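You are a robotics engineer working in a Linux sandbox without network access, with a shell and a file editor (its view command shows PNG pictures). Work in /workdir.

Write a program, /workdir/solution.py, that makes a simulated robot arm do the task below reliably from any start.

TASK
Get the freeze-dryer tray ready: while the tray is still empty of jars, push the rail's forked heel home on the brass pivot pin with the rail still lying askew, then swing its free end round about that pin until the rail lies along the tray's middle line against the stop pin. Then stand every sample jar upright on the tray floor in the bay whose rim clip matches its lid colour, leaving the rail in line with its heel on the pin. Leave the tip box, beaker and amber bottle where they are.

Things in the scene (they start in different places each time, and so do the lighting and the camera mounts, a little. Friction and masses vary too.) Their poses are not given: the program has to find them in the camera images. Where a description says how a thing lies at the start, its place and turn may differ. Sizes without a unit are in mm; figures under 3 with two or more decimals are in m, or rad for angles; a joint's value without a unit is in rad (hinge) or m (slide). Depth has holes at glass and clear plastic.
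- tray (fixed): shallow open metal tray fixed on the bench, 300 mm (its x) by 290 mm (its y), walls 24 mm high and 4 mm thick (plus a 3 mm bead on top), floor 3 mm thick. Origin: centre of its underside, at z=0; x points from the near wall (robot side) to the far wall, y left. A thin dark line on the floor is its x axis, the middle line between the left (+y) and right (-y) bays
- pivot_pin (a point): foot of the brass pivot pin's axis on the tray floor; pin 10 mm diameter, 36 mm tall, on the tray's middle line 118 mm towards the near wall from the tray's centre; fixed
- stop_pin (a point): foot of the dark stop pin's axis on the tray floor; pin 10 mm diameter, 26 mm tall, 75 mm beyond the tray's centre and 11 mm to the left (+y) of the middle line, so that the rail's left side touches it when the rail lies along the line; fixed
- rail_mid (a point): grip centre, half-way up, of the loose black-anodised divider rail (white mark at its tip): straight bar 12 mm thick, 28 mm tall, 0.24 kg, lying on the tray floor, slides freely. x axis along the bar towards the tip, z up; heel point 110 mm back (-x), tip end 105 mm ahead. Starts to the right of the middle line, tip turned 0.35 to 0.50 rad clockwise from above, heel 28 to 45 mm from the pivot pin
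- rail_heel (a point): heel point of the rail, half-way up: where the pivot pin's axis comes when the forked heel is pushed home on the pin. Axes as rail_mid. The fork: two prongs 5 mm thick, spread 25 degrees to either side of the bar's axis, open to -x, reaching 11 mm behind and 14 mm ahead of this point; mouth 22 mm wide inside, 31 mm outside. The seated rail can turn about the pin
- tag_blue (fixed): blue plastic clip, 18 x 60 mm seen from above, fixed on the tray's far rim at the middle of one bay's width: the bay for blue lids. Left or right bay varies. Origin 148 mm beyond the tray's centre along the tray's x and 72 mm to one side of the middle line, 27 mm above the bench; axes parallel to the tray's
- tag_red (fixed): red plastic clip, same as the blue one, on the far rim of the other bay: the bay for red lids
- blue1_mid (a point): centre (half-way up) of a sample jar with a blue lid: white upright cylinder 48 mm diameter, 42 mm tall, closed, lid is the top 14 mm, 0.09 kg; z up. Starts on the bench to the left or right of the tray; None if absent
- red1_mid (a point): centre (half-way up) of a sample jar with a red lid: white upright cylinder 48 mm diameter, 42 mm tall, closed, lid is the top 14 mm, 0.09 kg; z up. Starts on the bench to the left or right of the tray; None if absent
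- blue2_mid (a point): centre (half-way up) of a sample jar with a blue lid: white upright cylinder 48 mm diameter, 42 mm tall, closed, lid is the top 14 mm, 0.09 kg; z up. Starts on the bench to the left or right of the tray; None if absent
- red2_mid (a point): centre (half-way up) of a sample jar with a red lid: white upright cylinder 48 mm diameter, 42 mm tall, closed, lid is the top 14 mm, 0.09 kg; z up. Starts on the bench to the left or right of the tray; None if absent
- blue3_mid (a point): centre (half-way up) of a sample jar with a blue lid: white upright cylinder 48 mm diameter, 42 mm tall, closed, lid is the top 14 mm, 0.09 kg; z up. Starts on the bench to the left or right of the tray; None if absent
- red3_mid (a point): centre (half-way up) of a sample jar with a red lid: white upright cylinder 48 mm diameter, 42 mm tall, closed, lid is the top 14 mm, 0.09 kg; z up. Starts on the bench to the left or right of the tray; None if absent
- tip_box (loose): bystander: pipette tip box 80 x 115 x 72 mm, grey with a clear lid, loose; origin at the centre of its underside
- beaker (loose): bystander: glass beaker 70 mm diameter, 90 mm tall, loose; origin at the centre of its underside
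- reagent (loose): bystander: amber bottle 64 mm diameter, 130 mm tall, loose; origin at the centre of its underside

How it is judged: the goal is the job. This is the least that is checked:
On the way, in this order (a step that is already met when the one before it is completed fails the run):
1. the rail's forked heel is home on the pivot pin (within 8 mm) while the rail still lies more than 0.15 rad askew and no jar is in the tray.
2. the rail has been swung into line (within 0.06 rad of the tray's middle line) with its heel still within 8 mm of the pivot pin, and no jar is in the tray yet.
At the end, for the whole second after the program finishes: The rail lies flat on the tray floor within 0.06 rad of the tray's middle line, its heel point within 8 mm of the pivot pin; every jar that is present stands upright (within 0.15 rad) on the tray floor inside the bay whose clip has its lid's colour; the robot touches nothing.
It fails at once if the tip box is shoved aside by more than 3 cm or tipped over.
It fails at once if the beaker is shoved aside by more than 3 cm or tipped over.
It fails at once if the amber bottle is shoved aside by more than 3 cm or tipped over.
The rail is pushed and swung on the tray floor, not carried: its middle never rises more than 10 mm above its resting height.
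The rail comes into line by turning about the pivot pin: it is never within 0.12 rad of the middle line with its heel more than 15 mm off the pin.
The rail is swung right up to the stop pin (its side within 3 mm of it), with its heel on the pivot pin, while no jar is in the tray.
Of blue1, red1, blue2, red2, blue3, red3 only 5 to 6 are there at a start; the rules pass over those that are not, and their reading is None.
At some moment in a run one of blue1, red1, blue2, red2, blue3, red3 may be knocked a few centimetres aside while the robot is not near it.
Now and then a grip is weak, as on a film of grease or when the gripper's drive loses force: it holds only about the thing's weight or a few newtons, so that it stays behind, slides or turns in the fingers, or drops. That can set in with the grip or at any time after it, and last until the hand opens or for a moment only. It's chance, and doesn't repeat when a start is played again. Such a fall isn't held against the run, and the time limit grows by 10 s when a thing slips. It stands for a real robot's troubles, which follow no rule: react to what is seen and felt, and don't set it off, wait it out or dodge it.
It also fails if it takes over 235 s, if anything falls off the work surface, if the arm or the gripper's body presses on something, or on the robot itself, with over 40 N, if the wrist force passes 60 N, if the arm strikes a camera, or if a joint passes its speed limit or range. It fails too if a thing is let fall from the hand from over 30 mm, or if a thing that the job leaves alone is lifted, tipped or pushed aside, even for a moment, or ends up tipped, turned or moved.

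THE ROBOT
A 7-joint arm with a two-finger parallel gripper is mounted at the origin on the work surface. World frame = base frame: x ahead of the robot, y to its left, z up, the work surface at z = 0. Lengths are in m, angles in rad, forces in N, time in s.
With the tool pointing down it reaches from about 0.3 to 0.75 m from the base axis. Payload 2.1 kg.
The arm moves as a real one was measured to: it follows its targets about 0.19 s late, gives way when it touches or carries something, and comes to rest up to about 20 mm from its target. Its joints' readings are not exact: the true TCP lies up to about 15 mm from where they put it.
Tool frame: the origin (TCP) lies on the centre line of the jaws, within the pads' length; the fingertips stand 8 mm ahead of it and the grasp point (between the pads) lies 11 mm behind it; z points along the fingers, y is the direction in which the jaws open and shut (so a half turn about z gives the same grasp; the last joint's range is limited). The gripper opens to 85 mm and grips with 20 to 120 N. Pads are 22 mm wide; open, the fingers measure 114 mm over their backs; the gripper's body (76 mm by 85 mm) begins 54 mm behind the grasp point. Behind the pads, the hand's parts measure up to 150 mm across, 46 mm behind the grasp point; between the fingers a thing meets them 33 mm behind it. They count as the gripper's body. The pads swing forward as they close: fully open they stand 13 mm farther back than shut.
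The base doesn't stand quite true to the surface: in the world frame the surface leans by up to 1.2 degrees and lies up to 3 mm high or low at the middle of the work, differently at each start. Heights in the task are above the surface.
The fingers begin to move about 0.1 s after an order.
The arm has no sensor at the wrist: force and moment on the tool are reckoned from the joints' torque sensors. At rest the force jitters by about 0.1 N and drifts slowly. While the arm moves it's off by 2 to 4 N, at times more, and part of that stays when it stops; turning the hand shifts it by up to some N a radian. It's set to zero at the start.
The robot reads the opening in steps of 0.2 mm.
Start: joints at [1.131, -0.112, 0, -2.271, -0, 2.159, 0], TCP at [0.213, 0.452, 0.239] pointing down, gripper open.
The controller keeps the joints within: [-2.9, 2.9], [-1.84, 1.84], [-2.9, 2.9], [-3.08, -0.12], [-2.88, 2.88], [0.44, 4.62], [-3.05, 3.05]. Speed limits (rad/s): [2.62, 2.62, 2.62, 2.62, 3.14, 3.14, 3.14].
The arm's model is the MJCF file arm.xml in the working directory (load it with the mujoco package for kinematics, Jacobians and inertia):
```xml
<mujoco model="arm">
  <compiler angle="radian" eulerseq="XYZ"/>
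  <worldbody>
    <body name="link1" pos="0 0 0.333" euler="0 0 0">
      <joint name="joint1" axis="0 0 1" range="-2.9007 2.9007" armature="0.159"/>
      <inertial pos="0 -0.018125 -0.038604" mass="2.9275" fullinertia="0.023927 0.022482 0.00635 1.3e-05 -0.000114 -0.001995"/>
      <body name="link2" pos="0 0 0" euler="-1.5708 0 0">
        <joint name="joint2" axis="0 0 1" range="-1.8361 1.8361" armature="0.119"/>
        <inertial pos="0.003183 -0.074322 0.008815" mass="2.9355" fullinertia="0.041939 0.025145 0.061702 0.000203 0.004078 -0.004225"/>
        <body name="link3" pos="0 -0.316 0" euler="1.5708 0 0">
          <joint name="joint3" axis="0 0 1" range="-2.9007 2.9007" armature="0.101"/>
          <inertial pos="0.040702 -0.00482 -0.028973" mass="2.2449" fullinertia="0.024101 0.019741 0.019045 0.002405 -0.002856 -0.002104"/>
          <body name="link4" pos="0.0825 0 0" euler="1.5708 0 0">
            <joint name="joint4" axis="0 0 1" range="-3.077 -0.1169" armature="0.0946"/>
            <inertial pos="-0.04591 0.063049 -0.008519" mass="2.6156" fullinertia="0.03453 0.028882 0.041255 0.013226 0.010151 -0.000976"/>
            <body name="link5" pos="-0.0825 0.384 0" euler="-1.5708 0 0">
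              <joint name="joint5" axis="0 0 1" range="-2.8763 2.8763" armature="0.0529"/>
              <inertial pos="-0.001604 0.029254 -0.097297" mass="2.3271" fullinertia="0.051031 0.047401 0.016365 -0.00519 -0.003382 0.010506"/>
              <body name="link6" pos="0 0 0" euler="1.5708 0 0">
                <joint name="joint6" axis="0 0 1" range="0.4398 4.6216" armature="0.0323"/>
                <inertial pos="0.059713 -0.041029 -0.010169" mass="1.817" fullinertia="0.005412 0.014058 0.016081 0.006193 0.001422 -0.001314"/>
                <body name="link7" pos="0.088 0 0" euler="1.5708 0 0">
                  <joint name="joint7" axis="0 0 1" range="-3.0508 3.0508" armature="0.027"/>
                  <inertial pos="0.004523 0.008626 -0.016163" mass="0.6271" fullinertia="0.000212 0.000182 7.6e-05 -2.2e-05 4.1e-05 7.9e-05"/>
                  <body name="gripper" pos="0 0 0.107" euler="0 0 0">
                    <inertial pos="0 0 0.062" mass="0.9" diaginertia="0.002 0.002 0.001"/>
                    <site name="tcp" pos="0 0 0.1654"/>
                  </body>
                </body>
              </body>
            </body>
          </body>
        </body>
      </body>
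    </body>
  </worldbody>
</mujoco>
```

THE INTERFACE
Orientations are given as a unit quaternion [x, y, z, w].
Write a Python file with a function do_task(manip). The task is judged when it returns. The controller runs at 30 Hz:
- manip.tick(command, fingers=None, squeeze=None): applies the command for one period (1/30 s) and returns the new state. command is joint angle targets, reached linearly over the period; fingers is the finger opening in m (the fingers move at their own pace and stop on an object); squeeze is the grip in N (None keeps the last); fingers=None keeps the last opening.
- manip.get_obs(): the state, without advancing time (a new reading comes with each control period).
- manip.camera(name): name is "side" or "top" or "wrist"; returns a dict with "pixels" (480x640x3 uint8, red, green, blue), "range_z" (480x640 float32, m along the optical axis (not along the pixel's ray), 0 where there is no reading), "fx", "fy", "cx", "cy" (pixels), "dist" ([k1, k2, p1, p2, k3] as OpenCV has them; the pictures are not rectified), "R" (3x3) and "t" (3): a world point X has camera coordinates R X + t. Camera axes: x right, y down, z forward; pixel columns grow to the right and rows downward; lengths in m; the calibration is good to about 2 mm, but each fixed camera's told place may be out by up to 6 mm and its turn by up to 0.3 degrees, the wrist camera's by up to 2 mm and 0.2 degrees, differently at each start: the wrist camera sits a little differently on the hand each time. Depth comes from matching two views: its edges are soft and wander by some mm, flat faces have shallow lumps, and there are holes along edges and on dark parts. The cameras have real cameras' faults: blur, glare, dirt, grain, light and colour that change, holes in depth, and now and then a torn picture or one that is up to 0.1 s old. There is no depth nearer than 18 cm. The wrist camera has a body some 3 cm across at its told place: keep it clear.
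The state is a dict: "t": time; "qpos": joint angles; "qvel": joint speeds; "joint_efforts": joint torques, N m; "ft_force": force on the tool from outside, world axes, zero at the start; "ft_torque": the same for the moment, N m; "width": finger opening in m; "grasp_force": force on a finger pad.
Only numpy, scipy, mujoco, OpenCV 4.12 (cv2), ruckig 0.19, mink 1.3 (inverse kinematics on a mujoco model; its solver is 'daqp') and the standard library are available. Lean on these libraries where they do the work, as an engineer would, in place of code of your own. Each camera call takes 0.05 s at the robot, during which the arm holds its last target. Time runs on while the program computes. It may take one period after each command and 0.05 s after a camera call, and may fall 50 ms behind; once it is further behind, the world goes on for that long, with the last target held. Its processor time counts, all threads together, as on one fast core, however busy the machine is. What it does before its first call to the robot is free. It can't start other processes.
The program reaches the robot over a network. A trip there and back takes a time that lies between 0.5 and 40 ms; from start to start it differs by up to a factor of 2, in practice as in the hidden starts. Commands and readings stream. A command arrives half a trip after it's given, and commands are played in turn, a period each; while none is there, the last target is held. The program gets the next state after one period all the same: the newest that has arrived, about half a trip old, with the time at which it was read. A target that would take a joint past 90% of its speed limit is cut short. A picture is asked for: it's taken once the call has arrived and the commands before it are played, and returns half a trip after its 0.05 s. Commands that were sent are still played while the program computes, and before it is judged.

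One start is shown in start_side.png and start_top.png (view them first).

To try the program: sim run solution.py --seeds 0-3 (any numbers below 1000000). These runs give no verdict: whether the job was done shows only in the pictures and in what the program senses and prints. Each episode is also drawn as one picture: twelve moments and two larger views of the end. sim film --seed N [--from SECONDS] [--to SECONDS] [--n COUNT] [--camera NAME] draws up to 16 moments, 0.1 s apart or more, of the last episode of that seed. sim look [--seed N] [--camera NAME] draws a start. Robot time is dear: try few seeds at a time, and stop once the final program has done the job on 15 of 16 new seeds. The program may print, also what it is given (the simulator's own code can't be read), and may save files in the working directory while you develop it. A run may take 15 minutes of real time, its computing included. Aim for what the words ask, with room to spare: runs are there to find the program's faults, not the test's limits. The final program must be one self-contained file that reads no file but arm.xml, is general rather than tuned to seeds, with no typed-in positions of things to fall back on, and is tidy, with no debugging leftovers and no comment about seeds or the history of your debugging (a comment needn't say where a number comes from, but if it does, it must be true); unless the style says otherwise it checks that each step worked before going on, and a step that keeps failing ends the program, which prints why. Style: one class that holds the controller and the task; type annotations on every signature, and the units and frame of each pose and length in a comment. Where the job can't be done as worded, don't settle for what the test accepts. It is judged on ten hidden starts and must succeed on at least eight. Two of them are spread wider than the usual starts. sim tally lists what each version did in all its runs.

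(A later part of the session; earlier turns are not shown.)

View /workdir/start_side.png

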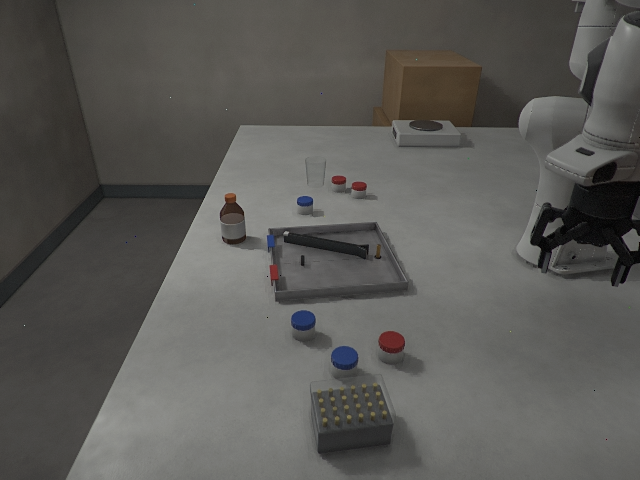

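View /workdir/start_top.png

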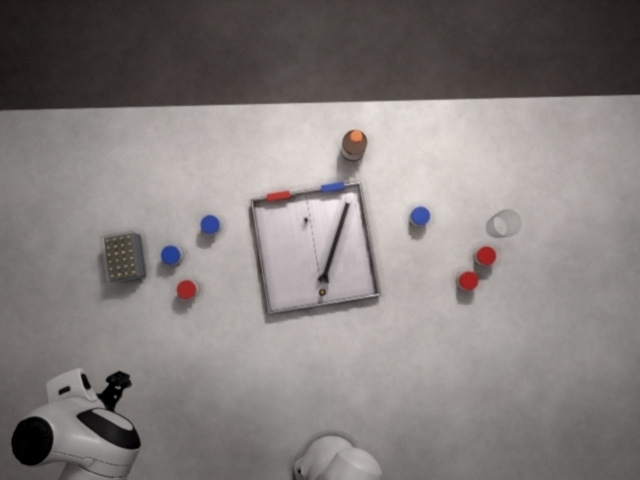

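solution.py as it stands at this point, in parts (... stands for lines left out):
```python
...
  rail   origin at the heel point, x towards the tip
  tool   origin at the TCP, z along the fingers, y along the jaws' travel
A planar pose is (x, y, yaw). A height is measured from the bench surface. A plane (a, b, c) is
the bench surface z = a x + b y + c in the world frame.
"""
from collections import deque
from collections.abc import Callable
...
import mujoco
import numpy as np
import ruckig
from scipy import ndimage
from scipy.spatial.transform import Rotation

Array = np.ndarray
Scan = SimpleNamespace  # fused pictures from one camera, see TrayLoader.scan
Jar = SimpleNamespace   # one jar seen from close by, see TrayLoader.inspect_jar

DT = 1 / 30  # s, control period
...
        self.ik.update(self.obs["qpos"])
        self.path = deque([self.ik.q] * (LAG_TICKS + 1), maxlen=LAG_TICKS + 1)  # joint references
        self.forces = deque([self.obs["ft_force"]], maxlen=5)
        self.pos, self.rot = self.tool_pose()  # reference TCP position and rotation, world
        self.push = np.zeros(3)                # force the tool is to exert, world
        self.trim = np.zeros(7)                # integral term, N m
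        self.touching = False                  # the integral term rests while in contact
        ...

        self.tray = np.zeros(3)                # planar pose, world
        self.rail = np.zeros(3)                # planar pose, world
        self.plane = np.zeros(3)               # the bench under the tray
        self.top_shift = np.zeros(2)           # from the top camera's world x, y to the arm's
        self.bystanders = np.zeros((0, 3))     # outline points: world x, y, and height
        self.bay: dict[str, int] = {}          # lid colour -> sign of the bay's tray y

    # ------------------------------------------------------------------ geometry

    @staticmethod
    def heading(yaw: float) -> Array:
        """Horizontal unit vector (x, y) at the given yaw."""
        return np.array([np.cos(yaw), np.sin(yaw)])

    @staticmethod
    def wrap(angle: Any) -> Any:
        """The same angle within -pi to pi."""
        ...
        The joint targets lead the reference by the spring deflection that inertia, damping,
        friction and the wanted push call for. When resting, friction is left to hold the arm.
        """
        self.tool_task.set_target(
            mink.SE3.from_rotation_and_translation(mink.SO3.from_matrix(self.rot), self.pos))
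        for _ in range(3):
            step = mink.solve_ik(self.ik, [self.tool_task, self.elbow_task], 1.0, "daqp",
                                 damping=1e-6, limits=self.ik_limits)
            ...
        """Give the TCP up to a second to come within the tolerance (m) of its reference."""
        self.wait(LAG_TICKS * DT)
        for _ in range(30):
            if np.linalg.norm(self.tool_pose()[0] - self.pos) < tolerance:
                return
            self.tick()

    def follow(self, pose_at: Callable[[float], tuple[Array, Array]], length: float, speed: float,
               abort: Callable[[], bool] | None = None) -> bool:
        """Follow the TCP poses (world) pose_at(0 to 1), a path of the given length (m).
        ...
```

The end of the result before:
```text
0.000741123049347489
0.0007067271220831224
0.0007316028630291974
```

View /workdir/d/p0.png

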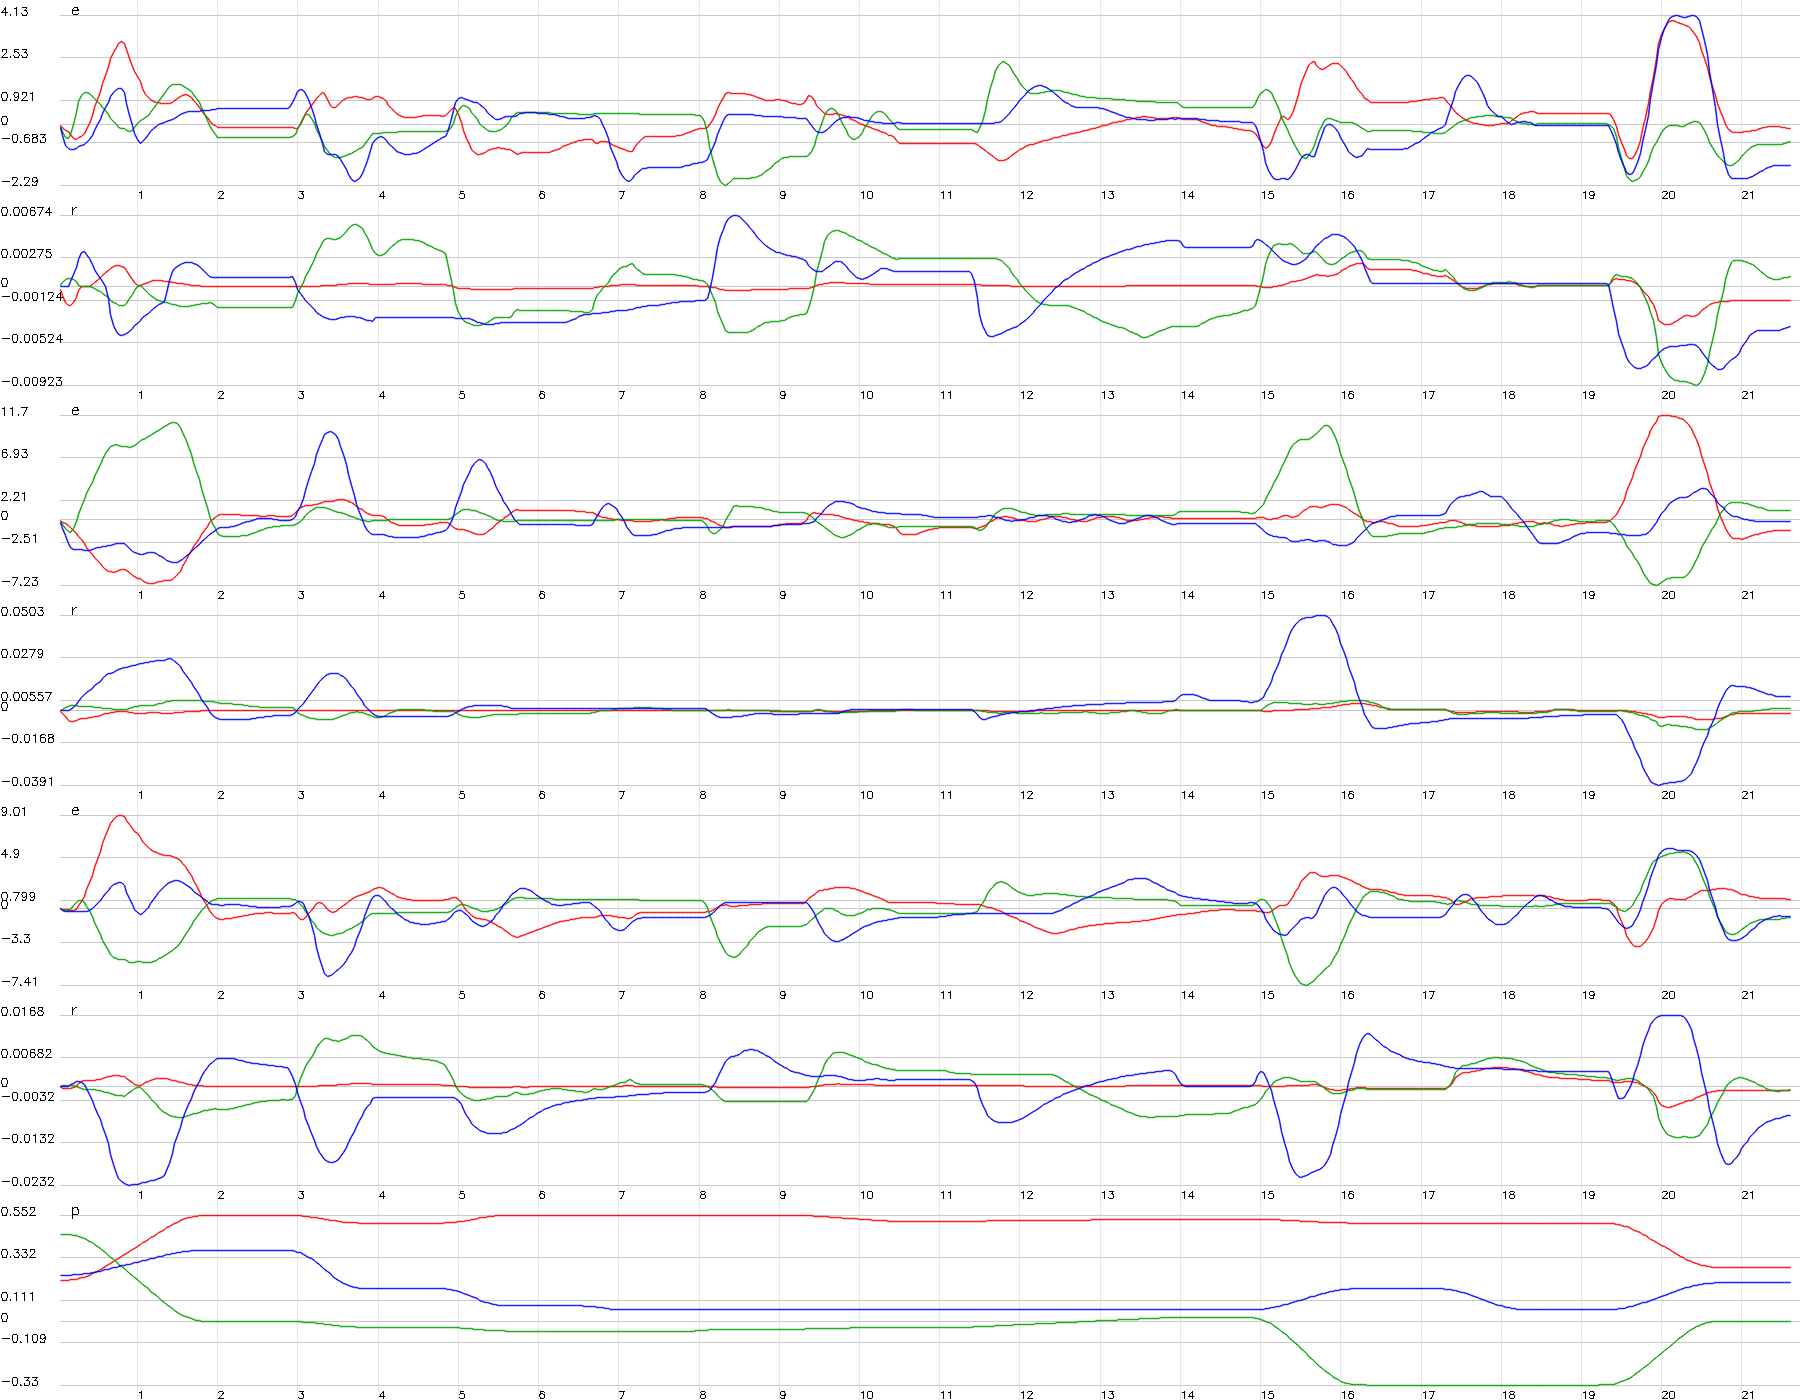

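```bash
cd /workdir; python - <<'E'
s=open('solution.py').read()
s=s.replace('''from scipy import ndimage
''','''from scipy import ndimage, optimize
''')
s=s.replace('''the bench surface z = a x + b y + c in the world frame.
''','''the bench surface z = a x + b y + c in the world frame. A hand pose is (x, y, z, a, b, yaw, tilt):
the TCP in the world frame, the slopes of the plane the tool stands square to, the heading of the
tool's x axis, and its turn about the jaws' axis, which lifts the camera's side.
''')
s=s.replace("TrayLoader.inspect_jar","TrayLoader.examine_jar")
s=s.replace('''        self.pos, self.rot = self.tool_pose()  # reference TCP position and rotation, world
''','''        pos, rot = self.tool_pose()
        self.pose = np.r_[pos, 0, 0, np.arctan2(rot[1, 0], rot[0, 0]), 0]  # reference hand pose
''')
s=s.replace('''        self.plane = np.zeros(3) ''','''        self.pin = np.zeros(2)                 # pivot pin, world x, y
        self.plane = np.zeros(3) ''')
s=s.replace('''bay's tray y
''','''bay's tray y
        self.stowed: list[Array] = []          # world x, y of jars known to stand in their bay
        self.mishap = False                    # a jar may have fallen over
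''')
a=s.index('    @staticmethod\n    def facing_down'); b=s.index('    @staticmethod\n    def circle')
s=s[:a]+'''    def hand_pose(self, plane: Array, xy: Array, height: float, yaw: float,
                  tilt: float = 0.0) -> Array:
        """Hand pose with the TCP at a height above world xy, the yaw within the wrist's range."""
        azimuth = np.arctan2(xy[1], xy[0])
        yaw = azimuth + np.clip(self.wrap(yaw - azimuth), -2.9, 2.9)
        return np.r_[self.above(plane, xy, height), plane[:2], yaw, tilt]

'''+s[b:]
s=s.replace('''        self.tool_task.set_target(
            mink.SE3.from_rotation_and_translation(mink.SO3.from_matrix(self.rot), self.pos))
''','''        a, b, yaw, tilt = self.pose[3:]
        rot = Rotation.from_rotvec([b, -a, 0.0]) * Rotation.from_euler("xyz", [np.pi, tilt, yaw])
        self.tool_task.set_target(mink.SE3(np.r_[np.roll(rot.as_quat(), 1), self.pose[:3]]))
''')
s=s.replace("[0] - self.pos) <","[0] - self.pose[:3]) <")
s=s[:s.index('    def follow')]
s+='''    def follow(self, pose_at: Callable[[float], Array], length: float, speed: float,
               abort: Callable[[], bool] | None = None) -> bool:
        """Follow the hand poses pose_at(0 to 1), a path of the given length (m), at speed (m/s).

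        Brakes and returns False as soon as abort() is true.
        """
        length = max(length, 1e-4)
        timing, state, out = ruckig.Ruckig(1, DT), ruckig.InputParameter(1), ruckig.OutputParameter(1)
        state.target_position, state.max_velocity = [length], [speed]
        state.max_acceleration, state.max_jerk = [max(0.3, 2.2 * speed)], [5.0]
        aborted, result = False, ruckig.Result.Working
        while result == ruckig.Result.Working:
            if not aborted and abort is not None and abort():
                aborted = True
                state.control_interface = ruckig.ControlInterface.Velocity
                state.max_acceleration, state.max_jerk = [2.0], [25.0]
            result = timing.update(state, out)
            out.pass_to_input(state)
            self.pose = pose_at(min(out.new_position[0] / length, 1.0))
            self.tick()
        return not aborted

    def move(self, goal: Array, speed: float = 0.45, abort: Callable[[], bool] | None = None) -> bool:
        """Move straight to a hand pose; returns False if aborted."""
        start, change = self.pose, goal - self.pose
        length = max(np.linalg.norm(change[:3]), 0.22 * abs(change[5]), 0.35 * abs(change[6]))
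        return self.follow(lambda s: start + s * change, length, speed, abort)

    def move_to_height(self, plane: Array, height: float, speed: float = 0.3,
                       abort: Callable[[], bool] | None = None) -> bool:
        """Move the TCP straight up or down to a height; returns False if aborted."""
        goal = np.r_[self.above(plane, self.pose[:2], height), self.pose[3:]]
        return self.move(goal, speed, abort)

    def bump_guard(self, limit: float) -> Callable[[], bool]:
        """A test of whether the force on the tool has changed by more than limit (N) from now."""
        rest = self.force()
        return lambda: bool(np.linalg.norm(self.force() - rest) > limit)

    def press(self, push: Array, seconds: float) -> None:
        """Ramp the force that the tool exerts (world) to a new value."""
        for self.push in np.linspace(self.push, push, round(seconds / DT) + 1)[1:]:
            self.tick()

    def grip(self, narrowest: float, widest: float) -> bool:
        """Close the fingers; True if they stop on something of a width (m) within the bounds."""
        self.opening, self.touching = 0.0, True
        self.wait(0.3)
        for _ in range(30):
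            before = self.obs["width"]
            self.wait(0.1)
            if abs(self.obs["width"] - before) < 0.0005:
                break
        return narrowest < self.obs["width"] < widest

    def release(self, opening: float) -> None:
        """Take the load off the arm, then open the fingers to the given width (m)."""
        self.press(np.zeros(3), 0.2)
        self.move(np.r_[self.tool_pose()[0], self.pose[3:]], 0.05)
        self.opening = opening
        for _ in range(45):
            self.tick()
            if self.obs["width"] > opening - 0.003:
                break
        self.touching = False

    # ------------------------------------------------------------------ perception

    def scan(self, camera: str, frames: int) -> Scan:
        """Fuse several pictures, taken at rest, since most holes in depth come and go.

        Per pixel: colour, world point, and height above the fitted bench plane (NaN in holes).
        """
        self.wait(0.25, resting=True)
        shots = [self.manip.camera(camera) for _ in range(frames)]
        depths = np.sort([shot["range_z"] for shot in shots], axis=0)
        count = (depths > 0).sum(axis=0)
        middle = np.minimum([frames - 1 - count // 2, frames - (count + 1) // 2], frames - 1)
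        depth = np.take_along_axis(depths, middle, axis=0).mean(axis=0)
        depth[count == 0] = np.nan

        cam = shots[-1]
        scan = Scan(rot=cam["R"], shift=cam["t"], dist=np.asarray(cam["dist"], float),
                    matrix=np.array([[cam["fx"], 0, cam["cx"]], [0, cam["fy"], cam["cy"]], [0, 0, 1]]),
                    colour=np.mean([shot["pixels"] for shot in shots], axis=0, dtype=np.float32))
        scan.eye = -scan.rot.T @ scan.shift
        flat, _ = cv2.initInverseRectificationMap(scan.matrix, scan.dist, np.eye(3), np.eye(3),
                                                  depth.shape[::-1], cv2.CV_32FC2)
        scan.rays = np.dstack([flat, np.ones_like(depth)]) @ scan.rot
        scan.points = scan.eye + scan.rays * depth[..., None]

        sample = scan.points[::6, ::6].reshape(-1, 3)
        sample = sample[(np.abs(sample[:, 2]) < 0.06) & (np.hypot(*sample[:, :2].T) < 0.9)]
        if len(sample) < 200:
            raise RuntimeError(f"the {camera} camera does not see the bench")
        z = sample[:, 2] - FLOOR * (self.in_tray(sample[:, :2]) & (camera == "wrist"))
        design = np.c_[sample[:, :2], np.ones(len(z))]
        inliers = np.abs(z - np.median(z)) < 0.015
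        for _ in range(6):
            scan.plane = np.linalg.lstsq(design[inliers], z[inliers], rcond=None)[0]
            misfit = np.abs(z - design @ scan.plane)
            inliers = misfit < 3.5 * np.median(misfit[inliers])
        scan.height = scan.points @ np.r_[-scan.plane[:2], 1.0] - scan.plane[2]
        scan.white = np.median(scan.colour[np.abs(scan.height) < 0.005][::20], axis=0) + 1.0
        return scan

    def in_tray(self, xy: Array) -> Array:
        """Whether world points (..., 2) lie within the tray's walls."""
        return np.all(np.abs(self.to_local(self.tray, xy)) < TRAY_HALF, axis=-1)

    def sample(self, scan: Scan, image: Array, xy: Array, height: float) -> Array:
        """An image of the scan, read where a grid of world xy (n, m, 2) at a height appears."""
        seen = self.above(scan.plane, xy, height) @ scan.rot.T + scan.shift
        flat = seen[..., :2] / seen[..., 2:]
        r2 = np.minimum((flat**2).sum(axis=-1, keepdims=True), 1.0)
        flat = flat * (1 + r2 * (scan.dist[0] + r2 * (scan.dist[1] + r2 * scan.dist[4])))
        pixels = flat * np.diag(scan.matrix)[:2] + scan.matrix[:2, 2]
        return cv2.remap(image.astype(np.float32), pixels.astype(np.float32), None, cv2.INTER_LINEAR)

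    def match(self, scan: Scan, layer: Array, height: float, shape: list[Array], guess: Array,
              reach: float, turn: float, cell: float) -> tuple[Array, float]:
        """Fit a flat shape (polygons in its own frame) lying at a height to an image layer.

        Searches within reach (m) and turn (rad) of the planar pose guess (world), on a grid of
        the given cell size (m). Returns the pose and a score that is 1 for a perfect fit.
        """
        corners = np.vstack(shape)
        middle = (corners.min(axis=0) + corners.max(axis=0)) / 2
        radius = np.linalg.norm(corners - middle, axis=1).max()
        half, slack = int(radius / cell) + 12, int(reach / cell)
        steps = np.arange(-half - slack, half + slack + 1) * cell
        centre = self.to_world(guess, middle)
        plan_view = self.sample(scan, layer, np.dstack(np.meshgrid(steps, steps)) + centre, height)

        def fit_at(yaw: float) -> tuple[float, float, Array]:
            mask = np.zeros((2 * half + 1,) * 2, np.uint8)
            for polygon in shape:
                cells = self.to_world(np.array([0, 0, yaw]), polygon - middle) / cell + half
                cv2.fillPoly(mask, [np.round(cells * 16).astype(np.int32)], 255, cv2.LINE_AA, 4)
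            mask = mask.astype(np.float32) / 255
            template = cv2.GaussianBlur(mask, (0, 0), 1.0) - cv2.GaussianBlur(mask, (0, 0), 5.0)
            response = cv2.matchTemplate(plan_view, template, cv2.TM_CCORR)
            _, peak, _, spot = cv2.minMaxLoc(response)
            return peak / (template * mask).sum(), yaw, centre + (np.array(spot) - slack) * cell

        step = 3 * cell / radius
        best = max(map(fit_at, guess[2] + step * np.arange(-(turn // step), turn // step + 1)),
                   key=lambda fit: fit[0])
        for _ in range(3 if turn else 0):
            step /= 2
            best = max(best, fit_at(best[1] - step), fit_at(best[1] + step), key=lambda fit: fit[0])
        score, yaw, xy = best
        return np.r_[self.to_world(np.r_[xy, yaw], -middle), yaw], float(score)

    def rim_shape(self) -> list[Array]:
        """The tops of the tray's walls, tray frame."""
        (x, y), w = TRAY_HALF, 0.003
        return ([self.box(s * x - w, s * x + w, -y, y) for s in (-1, 1)]
                + [self.box(-x, x, s * y - w, s * y + w) for s in (-1, 1)])

    def rail_shape(self) -> list[Array]:
        """The top of the bar and of its two prongs, rail frame."""
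        prong = np.array([[-0.011, 0.0106], [-0.009, 0.0152], [0.014, 0.0045], [0.012, 0.0]])
        return [self.box(0.012, RAIL_LENGTH, -RAIL_HALF_WIDTH, RAIL_HALF_WIDTH),
                prong, prong * [1, -1]]

    def find_tray(self, scan: Scan) -> Array:
        """Planar pose of the tray anywhere in a top scan, in that camera's world frame."""
        layer = np.where(np.abs(scan.height - 0.015) < 0.03, np.clip(scan.height / 0.015, 0, 1), 0)
        centre = scan.points[scan.height.shape[0] // 2, scan.height.shape[1] // 2]
        if np.isnan(centre[0]):
            centre = scan.eye
        pose, _ = self.match(scan, layer, RIM_TOP, self.rim_shape(), np.r_[centre[:2], 0.0],
                             0.35, 0.6, 0.004)
        pose, score = self.match(scan, layer, RIM_TOP, self.rim_shape(), pose, 0.01, 0.05, 0.002)
        print("top tray", pose, score)  # DBG
        if score < 0.15:
            raise RuntimeError("the top camera does not see the tray")
        return pose

    def find_bystanders(self, scan: Scan) -> Array:
        """Outline points (x, y, height) of box, beaker and bottle: lasting holes in a top scan."""
        holes = ndimage.binary_opening(np.isnan(scan.height), iterations=1)
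        labels, _ = ndimage.label(ndimage.binary_closing(holes, iterations=2))
        outlines = []
        for index, (rows, cols) in enumerate(ndimage.find_objects(labels), start=1):
            window = np.s_[max(rows.start - 3, 0):rows.stop + 3, max(cols.start - 3, 0):cols.stop + 3]
            rays, heights = scan.rays[window][labels[window] == index], scan.height[window]
            if len(rays) < 120 or np.any((heights > 0.2) | (heights < -0.1)):
                continue  # a speck, or the edge of the arm or of the bench
            normal = np.r_[-scan.plane[:2], 1.0]

            def hull(height: float) -> Array:
                reach = (scan.plane[2] + height - scan.eye @ normal) / (rays @ normal)
                xy = (scan.eye + rays * reach[:, None])[:, :2]
                return cv2.convexHull(xy.astype(np.float32))[:, 0]

            print("hole", len(rays), cv2.contourArea(hull(0.068)), (heights > 0.1).sum(), hull(.045).mean(0))  # DBG
            if (heights > 0.1).sum() > 8:
                cap = np.median(scan.points[window][heights > 0.1], axis=0)[:2]
                outlines.append(self.outline(cap + self.circle(0.034), 0.130))
            elif cv2.contourArea(hull(0.068)) > 0.0075:
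                outlines.append(self.outline(cv2.boxPoints(cv2.minAreaRect(hull(0.068))), 0.072))
            else:
                centre = np.array(cv2.minAreaRect(hull(0.045))[0])
                outlines.append(self.outline(centre + self.circle(0.036), 0.090))
        if len(outlines) < 3:
            print(f"only {len(outlines)} of the three bystanders were seen")
        return np.vstack(outlines) if outlines else np.zeros((0, 3))

    def find_jars(self, scan: Scan) -> list[Array]:
        """World x, y of every jar-sized bump within reach in a top scan, however the jar lies."""
        known = np.isfinite(scan.height)
        smooth = (cv2.GaussianBlur(np.where(known, scan.height, 0.0), (0, 0), 3.5)
                  / np.maximum(cv2.GaussianBlur(known.astype(float), (0, 0), 3.5), 0.8))
        tall = ndimage.maximum_filter(known & (scan.height > 0.1), size=17)
        peaks = (smooth == ndimage.maximum_filter(smooth, size=15)) & (smooth > 0.027) & ~tall
        jars = []
        for row, col in np.argwhere(peaks):
            window = np.s_[max(row - 9, 0):row + 10, max(col - 9, 0):col + 10]
            top = scan.height[window] > 0.7 * smooth[row, col]
            xy = scan.points[window][top][:, :2].mean(axis=0) + self.top_shift
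            apart = np.linalg.norm(self.bystanders[:, :2] - xy, axis=1).min(initial=1.0)
            print("bump", xy, smooth[row, col], top.sum(), apart)  # DBG
            if 0.25 < np.linalg.norm(xy) < 0.85 and apart > 0.014:
                jars.append(xy)
        return jars

    def redness(self, scan: Scan, colour: Array) -> Array:
        """Of colours (..., 3) in a scan: above zero for red, below for blue, zero as the bench."""
        balanced = colour / scan.white
        return (balanced[..., 0] - balanced[..., 2]) / (balanced.sum(axis=-1) + 0.1)

    def measure_tray(self, scan: Scan, reach: float, rail_reach: float, rail_turn: float) -> None:
        """Update bench, tray and rail from a wrist scan, within reaches (m) and a turn (rad)."""
        self.plane = scan.plane
        rim = (scan.height > RIM_TOP - 0.008) & (scan.height < RIM_TOP + 0.008)
        self.tray, tray_score = self.match(scan, rim, RIM_TOP, self.rim_shape(), self.tray,
                                           reach, 0.06, 0.0015)
        bar = (scan.height > RAIL_TOP - 0.007) & (scan.height < RAIL_TOP + 0.005)
        bar &= np.all(np.abs(self.to_local(self.tray, scan.points[..., :2])) < TRAY_HALF - 0.006, -1)
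        self.rail, rail_score = self.match(scan, bar, RAIL_TOP, self.rail_shape(), self.rail,
                                           rail_reach, rail_turn, 0.001)
        pivot = self.to_world(self.tray, PIVOT)
        pin, pin_score = self.match(scan, scan.height > PIN_TOP - 0.005, PIN_TOP,
                                    [self.circle(0.005)], np.r_[pivot, 0.0], 0.006, 0.0, 0.0005)
        self.pin = pin[:2] if pin_score > 0.4 else pivot
        print(f"{self.obs['t']:.1f} tray", self.tray, tray_score, "rail", self.rail, rail_score, "pin", self.pin - pivot, pin_score, "state", self.rail_state(), self.plane)  # DBG
        if min(tray_score, rail_score) < 0.15:
            raise RuntimeError("the wrist camera does not see the tray and the rail")

    def rail_state(self) -> tuple[Array, float]:
        """The pivot pin in the rail frame (x, y), and the rail's yaw in the tray frame."""
        return self.to_local(self.rail, self.pin), self.wrap(self.rail[2] - self.tray[2])

    def examine_jar(self, scan: Scan, near: Array) -> Jar | None:
        """The jar near a world x, y in a wrist scan, or None.

        Gives its centre (world xy, and height), the tilt of its lid's direction from the
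        vertical with that direction's heading, and the lid's colour if it stands upright.
        """
        pose, score = self.match(scan, scan.height > 0.035, JAR_HEIGHT + FLOOR * self.in_tray(near),
                                 [self.circle(JAR_RADIUS)], np.r_[near, 0.0], 0.03, 0.0, 0.001)
        spread = np.linalg.norm(scan.points[..., :2] - pose[:2], axis=-1)
        on_jar = (spread < 0.034) & (scan.height > 0.033)
        on_top = on_jar & (spread < 0.018)
        if on_top.sum() < 150:
            return None
        points = np.dstack([scan.points[..., :2], scan.height])
        design = np.c_[points[on_top][:, :2] - pose[:2], np.ones(on_top.sum())]
        lid = np.linalg.lstsq(design, scan.height[on_top], rcond=None)[0]
        roughness = np.std(design @ lid - scan.height[on_top])
        base = FLOOR * self.in_tray(pose[:2])
        redness = self.redness(scan, scan.colour[on_top].mean(axis=0))
        print(f"{self.obs['t']:.1f} jar", pose[:2], pose[:2] - near, f"score {score:.2f} lid", lid, f"rough {roughness:.4f} red {redness:.2f}")  # DBG
        jar = Jar(xy=pose[:2], height=lid[2] - JAR_HEIGHT / 2, tilt=0.0, heading=0.0,
                  colour="red" if redness > 0 else "blue")
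        if np.hypot(*lid[:2]) < 0.15 and abs(lid[2] - base - JAR_HEIGHT) < 0.004 and score > 0.6:
            if self.mishap and abs(redness) < 0.05:
                jar.tilt = np.pi
            return jar

        points, hue = points[on_jar][::5], np.abs(self.redness(scan, scan.colour[on_jar][::5]))
        centre, axis, misfit = self.fit_cylinder(points)
        along = (points - centre) @ axis
        if axis[2] > 0.8:
            axis *= 1 if abs(redness) > 0.05 else -1
        elif hue[along > 0.007].mean() < hue[along < np.quantile(along, 0.25)].mean():
            axis = -axis
        print("   cylinder", centre, axis, misfit)  # DBG
        jar.xy, jar.height = centre[:2], centre[2]
        jar.tilt, jar.heading = np.arccos(axis[2]), np.arctan2(axis[1], axis[0])
        return jar if misfit < 0.003 else None

    def fit_cylinder(self, points: Array) -> tuple[Array, Array, float]:
        """Fit a jar to points (world x, y, height): centre, upward unit axis, median misfit (m)."""
        def axis_of(p: Array) -> Array:
            return np.r_[np.sin(p[3]) * self.heading(p[4]), np.cos(p[3])]

        def distances(p: Array) -> Array:
            along = (points - p[:3]) @ axis_of(p)
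            across = np.linalg.norm(points - p[:3] - along[:, None] * axis_of(p), axis=1)
            return np.maximum(np.abs(along) - JAR_HEIGHT / 2, across - JAR_RADIUS)

        centre = points.mean(axis=0) - [0, 0, 0.020]
        fits = [optimize.least_squares(distances, np.r_[centre, tilt, yaw], loss="cauchy",
                                       f_scale=0.0015, x_scale=[0.02] * 3 + [1, 1], max_nfev=20)
                for tilt, turns in ((0.5, 4), (np.pi / 2, 3))
                for yaw in np.arange(turns) * 2 * np.pi / turns]
        best = min(fits, key=lambda fit: fit.cost)
        axis = axis_of(best.x)
        return best.x[:3], axis * np.copysign(1.0, axis[2]), float(np.median(np.abs(best.fun)))

    def look_from(self, goal: Array) -> Scan:
        """Wrist scan from a hand pose, with the fingers wide open and out of the view."""
        self.opening = OPEN
        self.move(goal)
        return self.scan("wrist", 4)

    def look_at_tray(self) -> Scan:
        """Wrist scan of the whole tray; finds the rail wherever it lies near the pivot pin."""
        above_tray = self.to_world(self.tray, np.array([0.012, 0.0]))
        scan = self.look_from(self.hand_pose(self.plane, above_tray, OVERVIEW, self.tray[2]))
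        self.rail = np.r_[self.to_world(self.tray, PIVOT), self.tray[2] - 0.25]
        self.measure_tray(scan, 0.04, 0.08, 0.5)
        return scan

    def look_at_rail(self) -> None:
        """Measure the rail and the pivot pin from just above the heel."""
        spot = self.to_world(self.rail, np.array([0.06, 0.0]))
        scan = self.look_from(self.hand_pose(self.plane, spot, HOVER, self.rail[2]))
        self.measure_tray(scan, 0.015, 0.06, 0.5)

    def survey_jars(self) -> list[Array]:
        """Park the arm and list all jars (world x, y); those that have moved are no longer stowed."""
        self.move(self.hand_pose(self.plane, PARK, HOVER + 0.02, 0.0))
        jars = self.find_jars(self.scan("top", 4))
        self.stowed = [xy for xy in self.stowed if self.among(xy, jars)]
        return jars

    @staticmethod
    def among(xy: Array, others: list[Array]) -> bool:
        """Whether one of the other world x, y is the same place, within the top camera's error."""
        return any(np.linalg.norm(xy - other) < 0.014 for other in others)

    # ------------------------------------------------------------------ clearance

    def obstacles(self, jars: list[Array]) -> Array:
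        """Points (world x, y, height) on bystanders, tray, rail, pins and the given jars."""
        x, y = TRAY_HALF
        parts = [self.bystanders,
                 self.outline(self.to_world(self.tray, self.box(-x, x, -y, y)), RIM_TOP),
                 self.outline(self.pin + self.circle(0.005), PIN_TOP)]
        parts += [self.outline(self.to_world(self.rail, part), RAIL_TOP) for part in self.rail_shape()]
        parts += [self.outline(xy + self.circle(JAR_RADIUS), JAR_HEIGHT + FLOOR) for xy in jars]
        return np.vstack(parts)

    def clearance(self, obstacles: Array, xy: Array, height: float, yaw: float,
                  opening: float) -> float:
        """Sideways gap (m) to the obstacles of a hand coming down to a TCP height at world xy."""
        rise = obstacles[:, 2] - (height - 0.012)  # above the fingertips, with some margin
        x, y = np.abs(self.to_local(np.r_[xy, yaw], obstacles[rise > 0, :2])).T
        rise = rise[rise > 0]
        back = opening / 2 + 0.015
        gap = np.hypot(np.maximum(x - np.interp(rise, [0.03, 0.05], [0.012, 0.020]), 0),
                       np.maximum(y - np.interp(rise, [0.028, 0.062], [back, 0.075]), 0))
        body = np.hypot(np.maximum(x - 0.038, 0), np.maximum(y - 0.043, 0))
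        return float(min(gap.min(initial=1.0), body[rise > 0.075].min(initial=1.0)))

    def best_yaw(self, obstacles: Array, xy: Array, height: float, opening: float,
                 wanted: float, yaws: Array | None = None) -> tuple[float, float]:
        """The yaw with most room for the hand, as near the wanted one as may be; and the gap (m)."""
        if yaws is None:
            yaws = wanted + np.linspace(-np.pi / 2, np.pi / 2, 25)
        obstacles = obstacles[np.linalg.norm(obstacles[:, :2] - xy, axis=1) < 0.11]
        gaps = np.array([self.clearance(obstacles, xy, height, yaw, opening) for yaw in yaws])
        merit = np.minimum(gaps, ROOM) + 0.1 * np.minimum(gaps, 2 * ROOM)
        best = np.argmax(merit - 0.0005 * np.abs(yaws - wanted))
        return yaws[best], gaps[best]

    @staticmethod
    def tallest(obstacles: Array, start: Array, end: Array, width: float) -> float:
        """Height of the tallest obstacle within a width (m) of the line between two world xy."""
        line = end - start
        along = np.clip((obstacles[:, :2] - start) @ line / (line @ line + 1e-9), 0, 1)
        apart = np.linalg.norm(obstacles[:, :2] - start - along[:, None] * line, axis=1)
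        return float(obstacles[apart < width, 2].max(initial=0.0))

    # ------------------------------------------------------------------ the rail

    def rail_hand_pose(self, heel: Array, yaw: float) -> Array:
        """Hand pose that holds the rail on the floor with its heel at a world x, y."""
        return self.hand_pose(self.plane, heel + RAIL_GRIP * self.heading(yaw), RAIL_GRIP_HEIGHT, yaw)

    def grip_rail(self) -> bool:
        """Take hold of the rail where it lies."""
        goal = self.rail_hand_pose(self.rail[:2], self.rail[2])
        self.opening = RAIL_OPENING
        self.move(goal + np.eye(7)[2] * 0.045, 0.3)
        self.settle()
        if not self.move(goal, 0.07, self.bump_guard(9.0)):
            return False
        self.settle()
        return self.grip(0.009, 0.016)

    def seat_rail(self) -> bool:
        """Slide the held rail's fork home; True if the pin is felt where it should be."""
        pin, _ = self.rail_state()
        yaw = self.rail[2]
        axis = self.heading(yaw)
        down = np.array([0.0, 0.0, -2.0])  # keeps the rail on the floor
        rest = self.force()
        self.press(down, 0.15)
        guard = self.bump_guard(10.0)
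        if abs(pin[1]) > 0.005 and pin[0] > -0.020:  # the pin is not in line with the fork's mouth
            pin[0] = -0.020
            self.move(self.rail_hand_pose(self.pin - self.to_world(np.r_[0, 0, yaw], pin), yaw),
                      0.04, guard)
        if pin[0] < -0.010:
            self.move(self.rail_hand_pose(self.pin - pin[0] * axis, yaw), 0.04, guard)
            self.settle()
        self.move(self.rail_hand_pose(self.pin, yaw), 0.03, guard)
        self.press(down - 7.0 * np.r_[axis, 0.0], 0.5)
        self.wait(0.5)
        short = (self.tool_pose()[0][:2] - self.pin) @ axis - RAIL_GRIP
        felt = (self.force() - rest)[:2] @ axis
        print(f"{self.obs['t']:.1f} seat: short {short:.4f} felt {felt:.1f}", self.force() - rest, self.tool_pose()[0] - self.pose[:3])  # DBG
        return abs(short) < 0.005 and felt > 4.0

    def swing_rail(self) -> bool:
        """Turn the seated rail about the pin; True if the stop pin is felt on the middle line."""
        start, end = self.pose[5], self.tray[2]
        heel = self.tool_pose()[0][:2] - RAIL_GRIP * self.heading(start)
        heel = self.pin + (heel - self.pin) @ self.heading(start) * self.heading(start)

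        def pose_at(s: float) -> Array:
            yaw = start + s * (end - start)
            self.push = np.r_[-5.0 * self.heading(yaw), -2.0]
            return self.rail_hand_pose(heel, yaw)

        self.follow(pose_at, RAIL_GRIP * abs(end - start), 0.03, self.bump_guard(14.0))
        rest, left = self.force(), self.heading(end + np.pi / 2)
        self.press(self.push + 6.0 * np.r_[left, 0.0], 0.5)
        self.wait(0.5)
        beyond = (self.tool_pose()[0][:2] - heel) @ left
        felt = (rest - self.force())[:2] @ left
        print(f"{self.obs['t']:.1f} stop: beyond {beyond:.4f} felt {felt:.1f}", self.force() - rest, self.tool_pose()[0] - self.pose[:3])  # DBG
        return abs(beyond) < 0.005 and felt > 3.0

    def set_rail(self, tolerance: float) -> None:
        """Seat and swing the rail until it is seen on the pin and within tolerance (rad) of line."""
        at_stop = False
        for attempt in range(TRIES + 1):
            self.look_at_rail()
            pin, askew = self.rail_state()
            if np.linalg.norm(pin) < 0.005 and abs(askew) < (0.025 if at_stop else tolerance):
                return
            if attempt == TRIES:
                break
            if attempt:
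                print(f"rail not set yet: heel {1000 * np.linalg.norm(pin):.0f} mm off the pin, "
                      f"{askew:.2f} rad askew")
            at_stop = self.grip_rail() and self.seat_rail() and self.swing_rail()
            self.release(RAIL_OPENING)
            self.move_to_height(self.plane, HOVER - 0.02)
            if at_stop:
                self.rail = np.r_[self.pin, self.tray[2]]
        raise RuntimeError("the rail could not be set on the pivot pin and against the stop pin")

    # ------------------------------------------------------------------ the jars

    def is_stowed(self, jar: Jar) -> bool:
        """Whether a jar stands upright on the floor of its own bay."""
        return bool(jar.tilt < 0.15 and self.in_tray(jar.xy) and jar.height < JAR_HEIGHT / 2 + 0.008
                    and self.bay[jar.colour] * self.to_local(self.tray, jar.xy)[1] > JAR_RADIUS)

    def holds_jar(self) -> bool:
        """Whether the fingers are still held apart by a jar."""
        return self.obs["width"] > 0.038

    def choose_slot(self, colour: str, obstacles: Array, yaw: float) -> tuple[Array, float]:
        """A free place in a bay (world x, y), far end first, and the hand's yaw there."""
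        best = (-np.inf, np.zeros(2), yaw)
        for x in np.linspace(0.088, -0.110, 10):
            for y in (0.074, 0.056, 0.092):
                xy = self.to_world(self.tray, np.array([x, y * self.bay[colour]]))
                free = np.linalg.norm(obstacles[:, :2] - xy, axis=1).min() - JAR_RADIUS
                if free < 0.006:
                    continue
                slot_yaw, gap = self.best_yaw(obstacles, xy, FLOOR + JAR_GRIP_HEIGHT, JAR_OPENING, yaw)
                room = min(gap, free - 0.014)
                if room >= ROOM:
                    return xy, slot_yaw
                best = max(best, (room, xy, slot_yaw), key=lambda slot: slot[0])
        if best[0] < -0.008:
            raise RuntimeError(f"there is no room left in the {colour} bay")
        return best[1:]

    def choose_clearing(self, obstacles: Array, near: Array) -> Array:
        """World x, y on the bench with room behind it, away from the base, for a tilted hand."""
        spots = [0.42 * self.heading(azimuth) for azimuth in np.linspace(-1.35, 1.35, 28)]
        spots = [xy for xy in spots if self.tallest(obstacles, 0.9 * xy, 1.7 * xy, 0.12) == 0]
        if not spots:
            raise RuntimeError("there is no clear place on the bench to stand a fallen jar up")
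        return min(spots, key=lambda xy: np.linalg.norm(xy - near))

    def pick(self, plane: Array, grasp: Array, opening: float, obstacles: Array) -> bool:
        """Come straight down to a hand pose with the given opening (m) and grip the jar there."""
        clear = self.tallest(obstacles, self.pose[:2], grasp[:2], 0.10) + 0.03
        self.opening = opening
        self.move(np.r_[self.above(plane, grasp[:2], max(clear, 0.085)), grasp[3:]], 0.35)
        self.settle()
        if not self.move(grasp, 0.09, self.bump_guard(9.0)):
            print("the hand met something on its way down to a jar")
            return False
        self.settle(0.002)
        return self.grip(0.038, 0.056)

    def carry(self, plane: Array, goal_plane: Array, xy: Array, yaw: float, obstacles: Array,
              hang: float) -> bool:
        """Carry a jar, hanging by hang (m) below the TCP, over the obstacles to above world xy."""
        height = max(self.tallest(obstacles, self.pose[:2], xy, 0.045), FLOOR) + hang + 0.017
        height = max(height, self.tallest(obstacles, self.pose[:2], xy, 0.10) - 0.005)
        self.touching = False
        for lift in (0.0, 0.03):
            if not self.move_to_height(plane, height + lift, 0.15, lambda: not self.holds_jar()):
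                return False
            bumped = self.bump_guard(12.0)
            if self.move(self.hand_pose(goal_plane, xy, height + lift, yaw), 0.25,
                         lambda: bumped() or not self.holds_jar()):
                break
        self.settle(0.003)
        return self.holds_jar()

    def set_down(self, plane: Array, height: float) -> bool:
        """Lower the held jar until it bears on the surface, due at a TCP height; False if not there."""
        guard = self.bump_guard(7.0)
        if self.move_to_height(plane, height + 0.012, 0.10, guard):
            self.touching = True
            self.move_to_height(plane, height - 0.002, 0.04, guard)
        self.press(np.array([0.0, 0.0, -4.0]), 0.2)
        self.wait(0.25)
        early = self.tool_pose()[0][2] - self.above(plane, self.pose[:2], height)[2]
        print(f"{self.obs['t']:.1f} set down: early {early:.4f}", self.force(), self.tool_pose()[0] - self.pose[:3], self.obs["width"])  # DBG
        if early < 0.02:
            return True
        self.press(np.zeros(3), 0.2)
        return False

    def stow(self, jar: Jar, plane: Array, obstacles: Array) -> bool:
        """Stand the held, upright jar in its bay."""
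        for _ in range(3):
            azimuth = self.tray[2]
            wanted = azimuth + self.wrap(2 * (self.pose[5] - azimuth)) / 2
            xy, yaw = self.choose_slot(jar.colour, obstacles, wanted)
            if abs(self.wrap(yaw - self.pose[5])) > np.pi / 2 and abs(self.wrap(yaw - azimuth)) > 0.8:
                yaw += np.pi
            if not self.carry(plane, self.plane, xy, yaw, obstacles, JAR_GRIP_HEIGHT):
                return False
            if self.set_down(self.plane, FLOOR + JAR_GRIP_HEIGHT):
                if self.holds_jar():
                    self.stowed.append(xy)
                return self.holds_jar()
            print("the place in the bay is taken; trying another")
            plane = self.plane
            taken = self.outline(xy + self.circle(JAR_RADIUS + 0.015), JAR_HEIGHT + FLOOR)
            obstacles = np.vstack([obstacles, taken, np.r_[xy, JAR_HEIGHT + FLOOR]])
        raise RuntimeError("a jar could not be set down in its bay")

    def stand_up(self, jar: Jar, plane: Array, obstacles: Array, tilt: float) -> bool:
        """Take the held, fallen jar to a clear place and set it down turned lid upwards by tilt."""
        xy = self.choose_clearing(obstacles, jar.xy)
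        yaw = np.arctan2(xy[1], xy[0])
        if not self.carry(plane, plane, xy, yaw, obstacles, 0.034):
            return False
        self.move(self.hand_pose(plane, xy, 0.06, yaw, tilt), 0.25)
        self.settle(0.003)
        left = jar.tilt - tilt
        self.set_down(plane, abs(np.cos(left)) * JAR_HEIGHT / 2 + abs(np.sin(left)) * JAR_RADIUS - 0.003)
        return self.holds_jar()

    def handle_jar(self, xy: Array, others: list[Array]) -> bool:
        """Look closely at the jar near a world x, y, and stow it or stand it up; True on success."""
        azimuth = np.arctan2(xy[1], xy[0])
        yaw, _ = self.best_yaw(self.obstacles(others), xy, JAR_GRIP_HEIGHT, JAR_OPENING, azimuth)
        scan = self.look_from(self.hand_pose(self.plane, xy + 0.035 * self.heading(yaw), HOVER, yaw))
        jar = self.examine_jar(scan, xy)
        if jar is None:
            print("no jar where the top camera saw one")
            return False
        if self.is_stowed(jar):
            self.stowed.append(xy)
            return True

        # Round the jar, the map is moved to agree with the close look, and what that shows is added.
        mapped = self.obstacles(others)
        nearby = mapped.copy()
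        if np.linalg.norm(jar.xy - xy) < 0.015 and not self.in_tray(xy):
            nearby[:len(self.bystanders), :2] += jar.xy - xy
        raised = ndimage.binary_erosion(scan.height > 0.012, iterations=2)
        seen = np.dstack([scan.points[..., :2], scan.height])[::3, ::3][raised[::3, ::3]]
        seen = seen[np.linalg.norm(seen[:, :2] - jar.xy, axis=1) > (0.033 if jar.tilt < 0.2 else 0.038)]
        nearby = np.vstack([nearby, seen])

        upright = jar.tilt < 0.2
        height = jar.height + (JAR_GRIP_HEIGHT - JAR_HEIGHT / 2 if upright else -0.003)
        tilt, yaws = min(jar.tilt, RIGHTING_TILT), None
        if 0.2 <= jar.tilt < np.pi - 0.2:  # lid towards the camera's side, so that tilting lifts it
            yaws = np.array([jar.heading + np.pi])
            if self.best_yaw(nearby, jar.xy, height, 0.058, yaw, yaws)[1] < 0.001:
                tilt, yaws = 0.0, azimuth + self.wrap(2 * (jar.heading + np.pi / 2 - azimuth))[None] / 2
        opening = JAR_OPENING
        yaw, gap = self.best_yaw(nearby, jar.xy, height, opening, yaw, yaws)
        if gap < 0.005:
            opening = 0.058
            yaw, gap = self.best_yaw(nearby, jar.xy, height, opening, yaw, yaws)
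        print(f"   pick {jar.colour} tilt {jar.tilt:.2f} yaw {yaw:.2f} gap {gap:.4f} opening {opening}")  # DBG
        grasp = self.hand_pose(scan.plane, jar.xy, height, yaw)
        if self.clearance(nearby[:len(self.bystanders)], jar.xy, height, yaw, opening) < 0.002:
            print("no room for the fingers between a jar and a bystander")
            return False

        done = self.pick(scan.plane, grasp, opening, nearby)
        if done:
            done = (self.stow(jar, scan.plane, mapped) if upright
                    else self.stand_up(jar, scan.plane, mapped, tilt))
            if not done:
                print("a jar slipped from the fingers")
        self.mishap |= not (done and upright)
        self.release(JAR_OPENING if done else opening)
        if self.pose[6]:  # back the tilted fingers away from the jar before they rise
            back = np.r_[np.sin(self.pose[6]) * self.heading(self.pose[5]), np.cos(self.pose[6])]
            self.move(self.pose + np.r_[0.06 * back, np.zeros(4)], 0.15)
        self.move_to_height(scan.plane, HOVER, 0.35)
        return done

    def sort_jars(self, count: int) -> None:
        """Stow jars, those with most room round them first, until count of them are stowed."""
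        failures: list[Array] = []
        for _ in range(count + 4 * TRIES):
            jars = self.survey_jars()
            waiting = [i for i, xy in enumerate(jars) if not self.among(xy, self.stowed)]
            if not waiting:
                if len(jars) >= count:
                    return
                print(f"only {len(jars)} of {count} jars are seen")
                continue

            def urgency(i: int) -> float:
                around = self.obstacles(jars[:i] + jars[i + 1:])
                _, gap = self.best_yaw(around, jars[i], JAR_GRIP_HEIGHT, JAR_OPENING, 0.0)
                failed = sum(self.among(jars[i], [xy]) for xy in failures)
                return (min(gap, ROOM) - 0.02 * np.linalg.norm(jars[i] - self.tray[:2])
                        + 0.02 * self.in_tray(jars[i]) - 0.01 * failed)

            i = max(waiting, key=urgency)
            if sum(self.among(jars[i], [xy]) for xy in failures) >= TRIES:
                raise RuntimeError(f"the jar at {np.round(jars[i], 2)} could not be moved")
            if not self.handle_jar(jars[i], jars[:i] + jars[i + 1:]):
                failures.append(jars[i])
        raise RuntimeError(f"only {len(self.stowed)} of {count} jars could be stowed")

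    # ------------------------------------------------------------------ the task

    def run(self) -> None:
        """Do the whole job; raises RuntimeError with the reason if a step keeps failing."""
        top = self.scan("top", 7)
        self.tray, self.plane = self.find_tray(top), top.plane
        seen_from_top = self.tray[:2]
        overview = self.look_at_tray()
        patch = np.dstack(np.meshgrid(np.linspace(-0.005, 0.005, 5), np.linspace(-0.022, 0.022, 15)))
        left, right = (
            self.redness(overview, self.sample(overview, overview.colour, self.to_world(
                self.tray, CLIP * [1, side] + patch), RIM_TOP)).mean() for side in (1, -1))
        print("clips", left, right)  # DBG
        if abs(left - right) < 0.05:
            raise RuntimeError("the colours of the bays' clips cannot be told apart")
        self.bay = {"red": 1, "blue": -1} if left > right else {"red": -1, "blue": 1}

        self.set_rail(0.0)
        self.top_shift = self.tray[:2] - seen_from_top
        self.bystanders = self.find_bystanders(top) + np.r_[self.top_shift, 0.0]
        count = int(np.clip(len(self.find_jars(top)), 5, 6))

        for _ in range(TRIES):
            self.sort_jars(count)
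            overview = self.look_at_tray()
            jars = [self.examine_jar(overview, xy) for xy in self.stowed]
            self.stowed = [xy for xy, jar in zip(self.stowed, jars) if jar and self.is_stowed(jar)]
            pin, askew = self.rail_state()
            if np.linalg.norm(pin) > 0.005 or abs(askew) > 0.03:
                self.set_rail(0.03)
            elif len(self.stowed) == len(jars):
                print(f"done: {len(jars)} jars in their bays, rail {abs(askew):.3f} rad off line, "
                      f"heel {1000 * np.linalg.norm(pin):.1f} mm off the pin")
                return
        raise RuntimeError("the finished tray keeps failing its check")


def do_task(manip: Any) -> None:
    """Entry point."""
    try:
        TrayLoader(manip).run()
    except RuntimeError as reason:
        print(f"stopped: {reason}")
'''
open('solution.py','w').write(s)
E
cat > off.py <<'E'
import numpy as np,pickle,sys,time,cv2
import solution as S
np.set_printoptions(precision=4,suppress=True,linewidth=200)
class F:
    def get_obs(s): return dict(t=0,qpos=np.array([1.131,-.112,0,-2.271,0,2.159,0]),ft_force=np.zeros(3))
    def camera(s,n): return s.q.pop(0)
for sd in (46,50,47,32,11,56,37,28):
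    print('=====',sd); log,pics=pickle.load(open(f'd/s{sd}.pkl','rb')); f=F(); T=S.TrayLoader(f); T.wait=lambda *a,**k:None
    def sc(n,ii): f.q=[pics[i][1] for i in ii]; return T.scan(n,len(ii))
    t=time.process_time(); top=sc('top',(0,1,2)); t1=time.process_time(); T.tray=T.find_tray(top); print('cpu',t1-t,time.process_time()-t1)
    T.bystanders=T.find_bystanders(top); J=T.find_jars(top); t0=T.tray.copy()
    o=sc('wrist',(6,7,8)); T.rail=np.r_[T.to_world(T.tray,S.PIVOT),T.tray[2]-.25]; t=time.process_time(); T.measure_tray(o,.04,.08,.5);print('cpu',time.process_time()-t)
    c=sc('wrist',(9,10,11)); T.measure_tray(c,.015,.06,.5)
    j=sc('wrist',(12,13))
    for xy in J:
        if np.linalg.norm(xy-[.48,-.33])<.12: T.examine_jar(j,xy+T.tray[:2]-t0[:2])
E
python off.py
```

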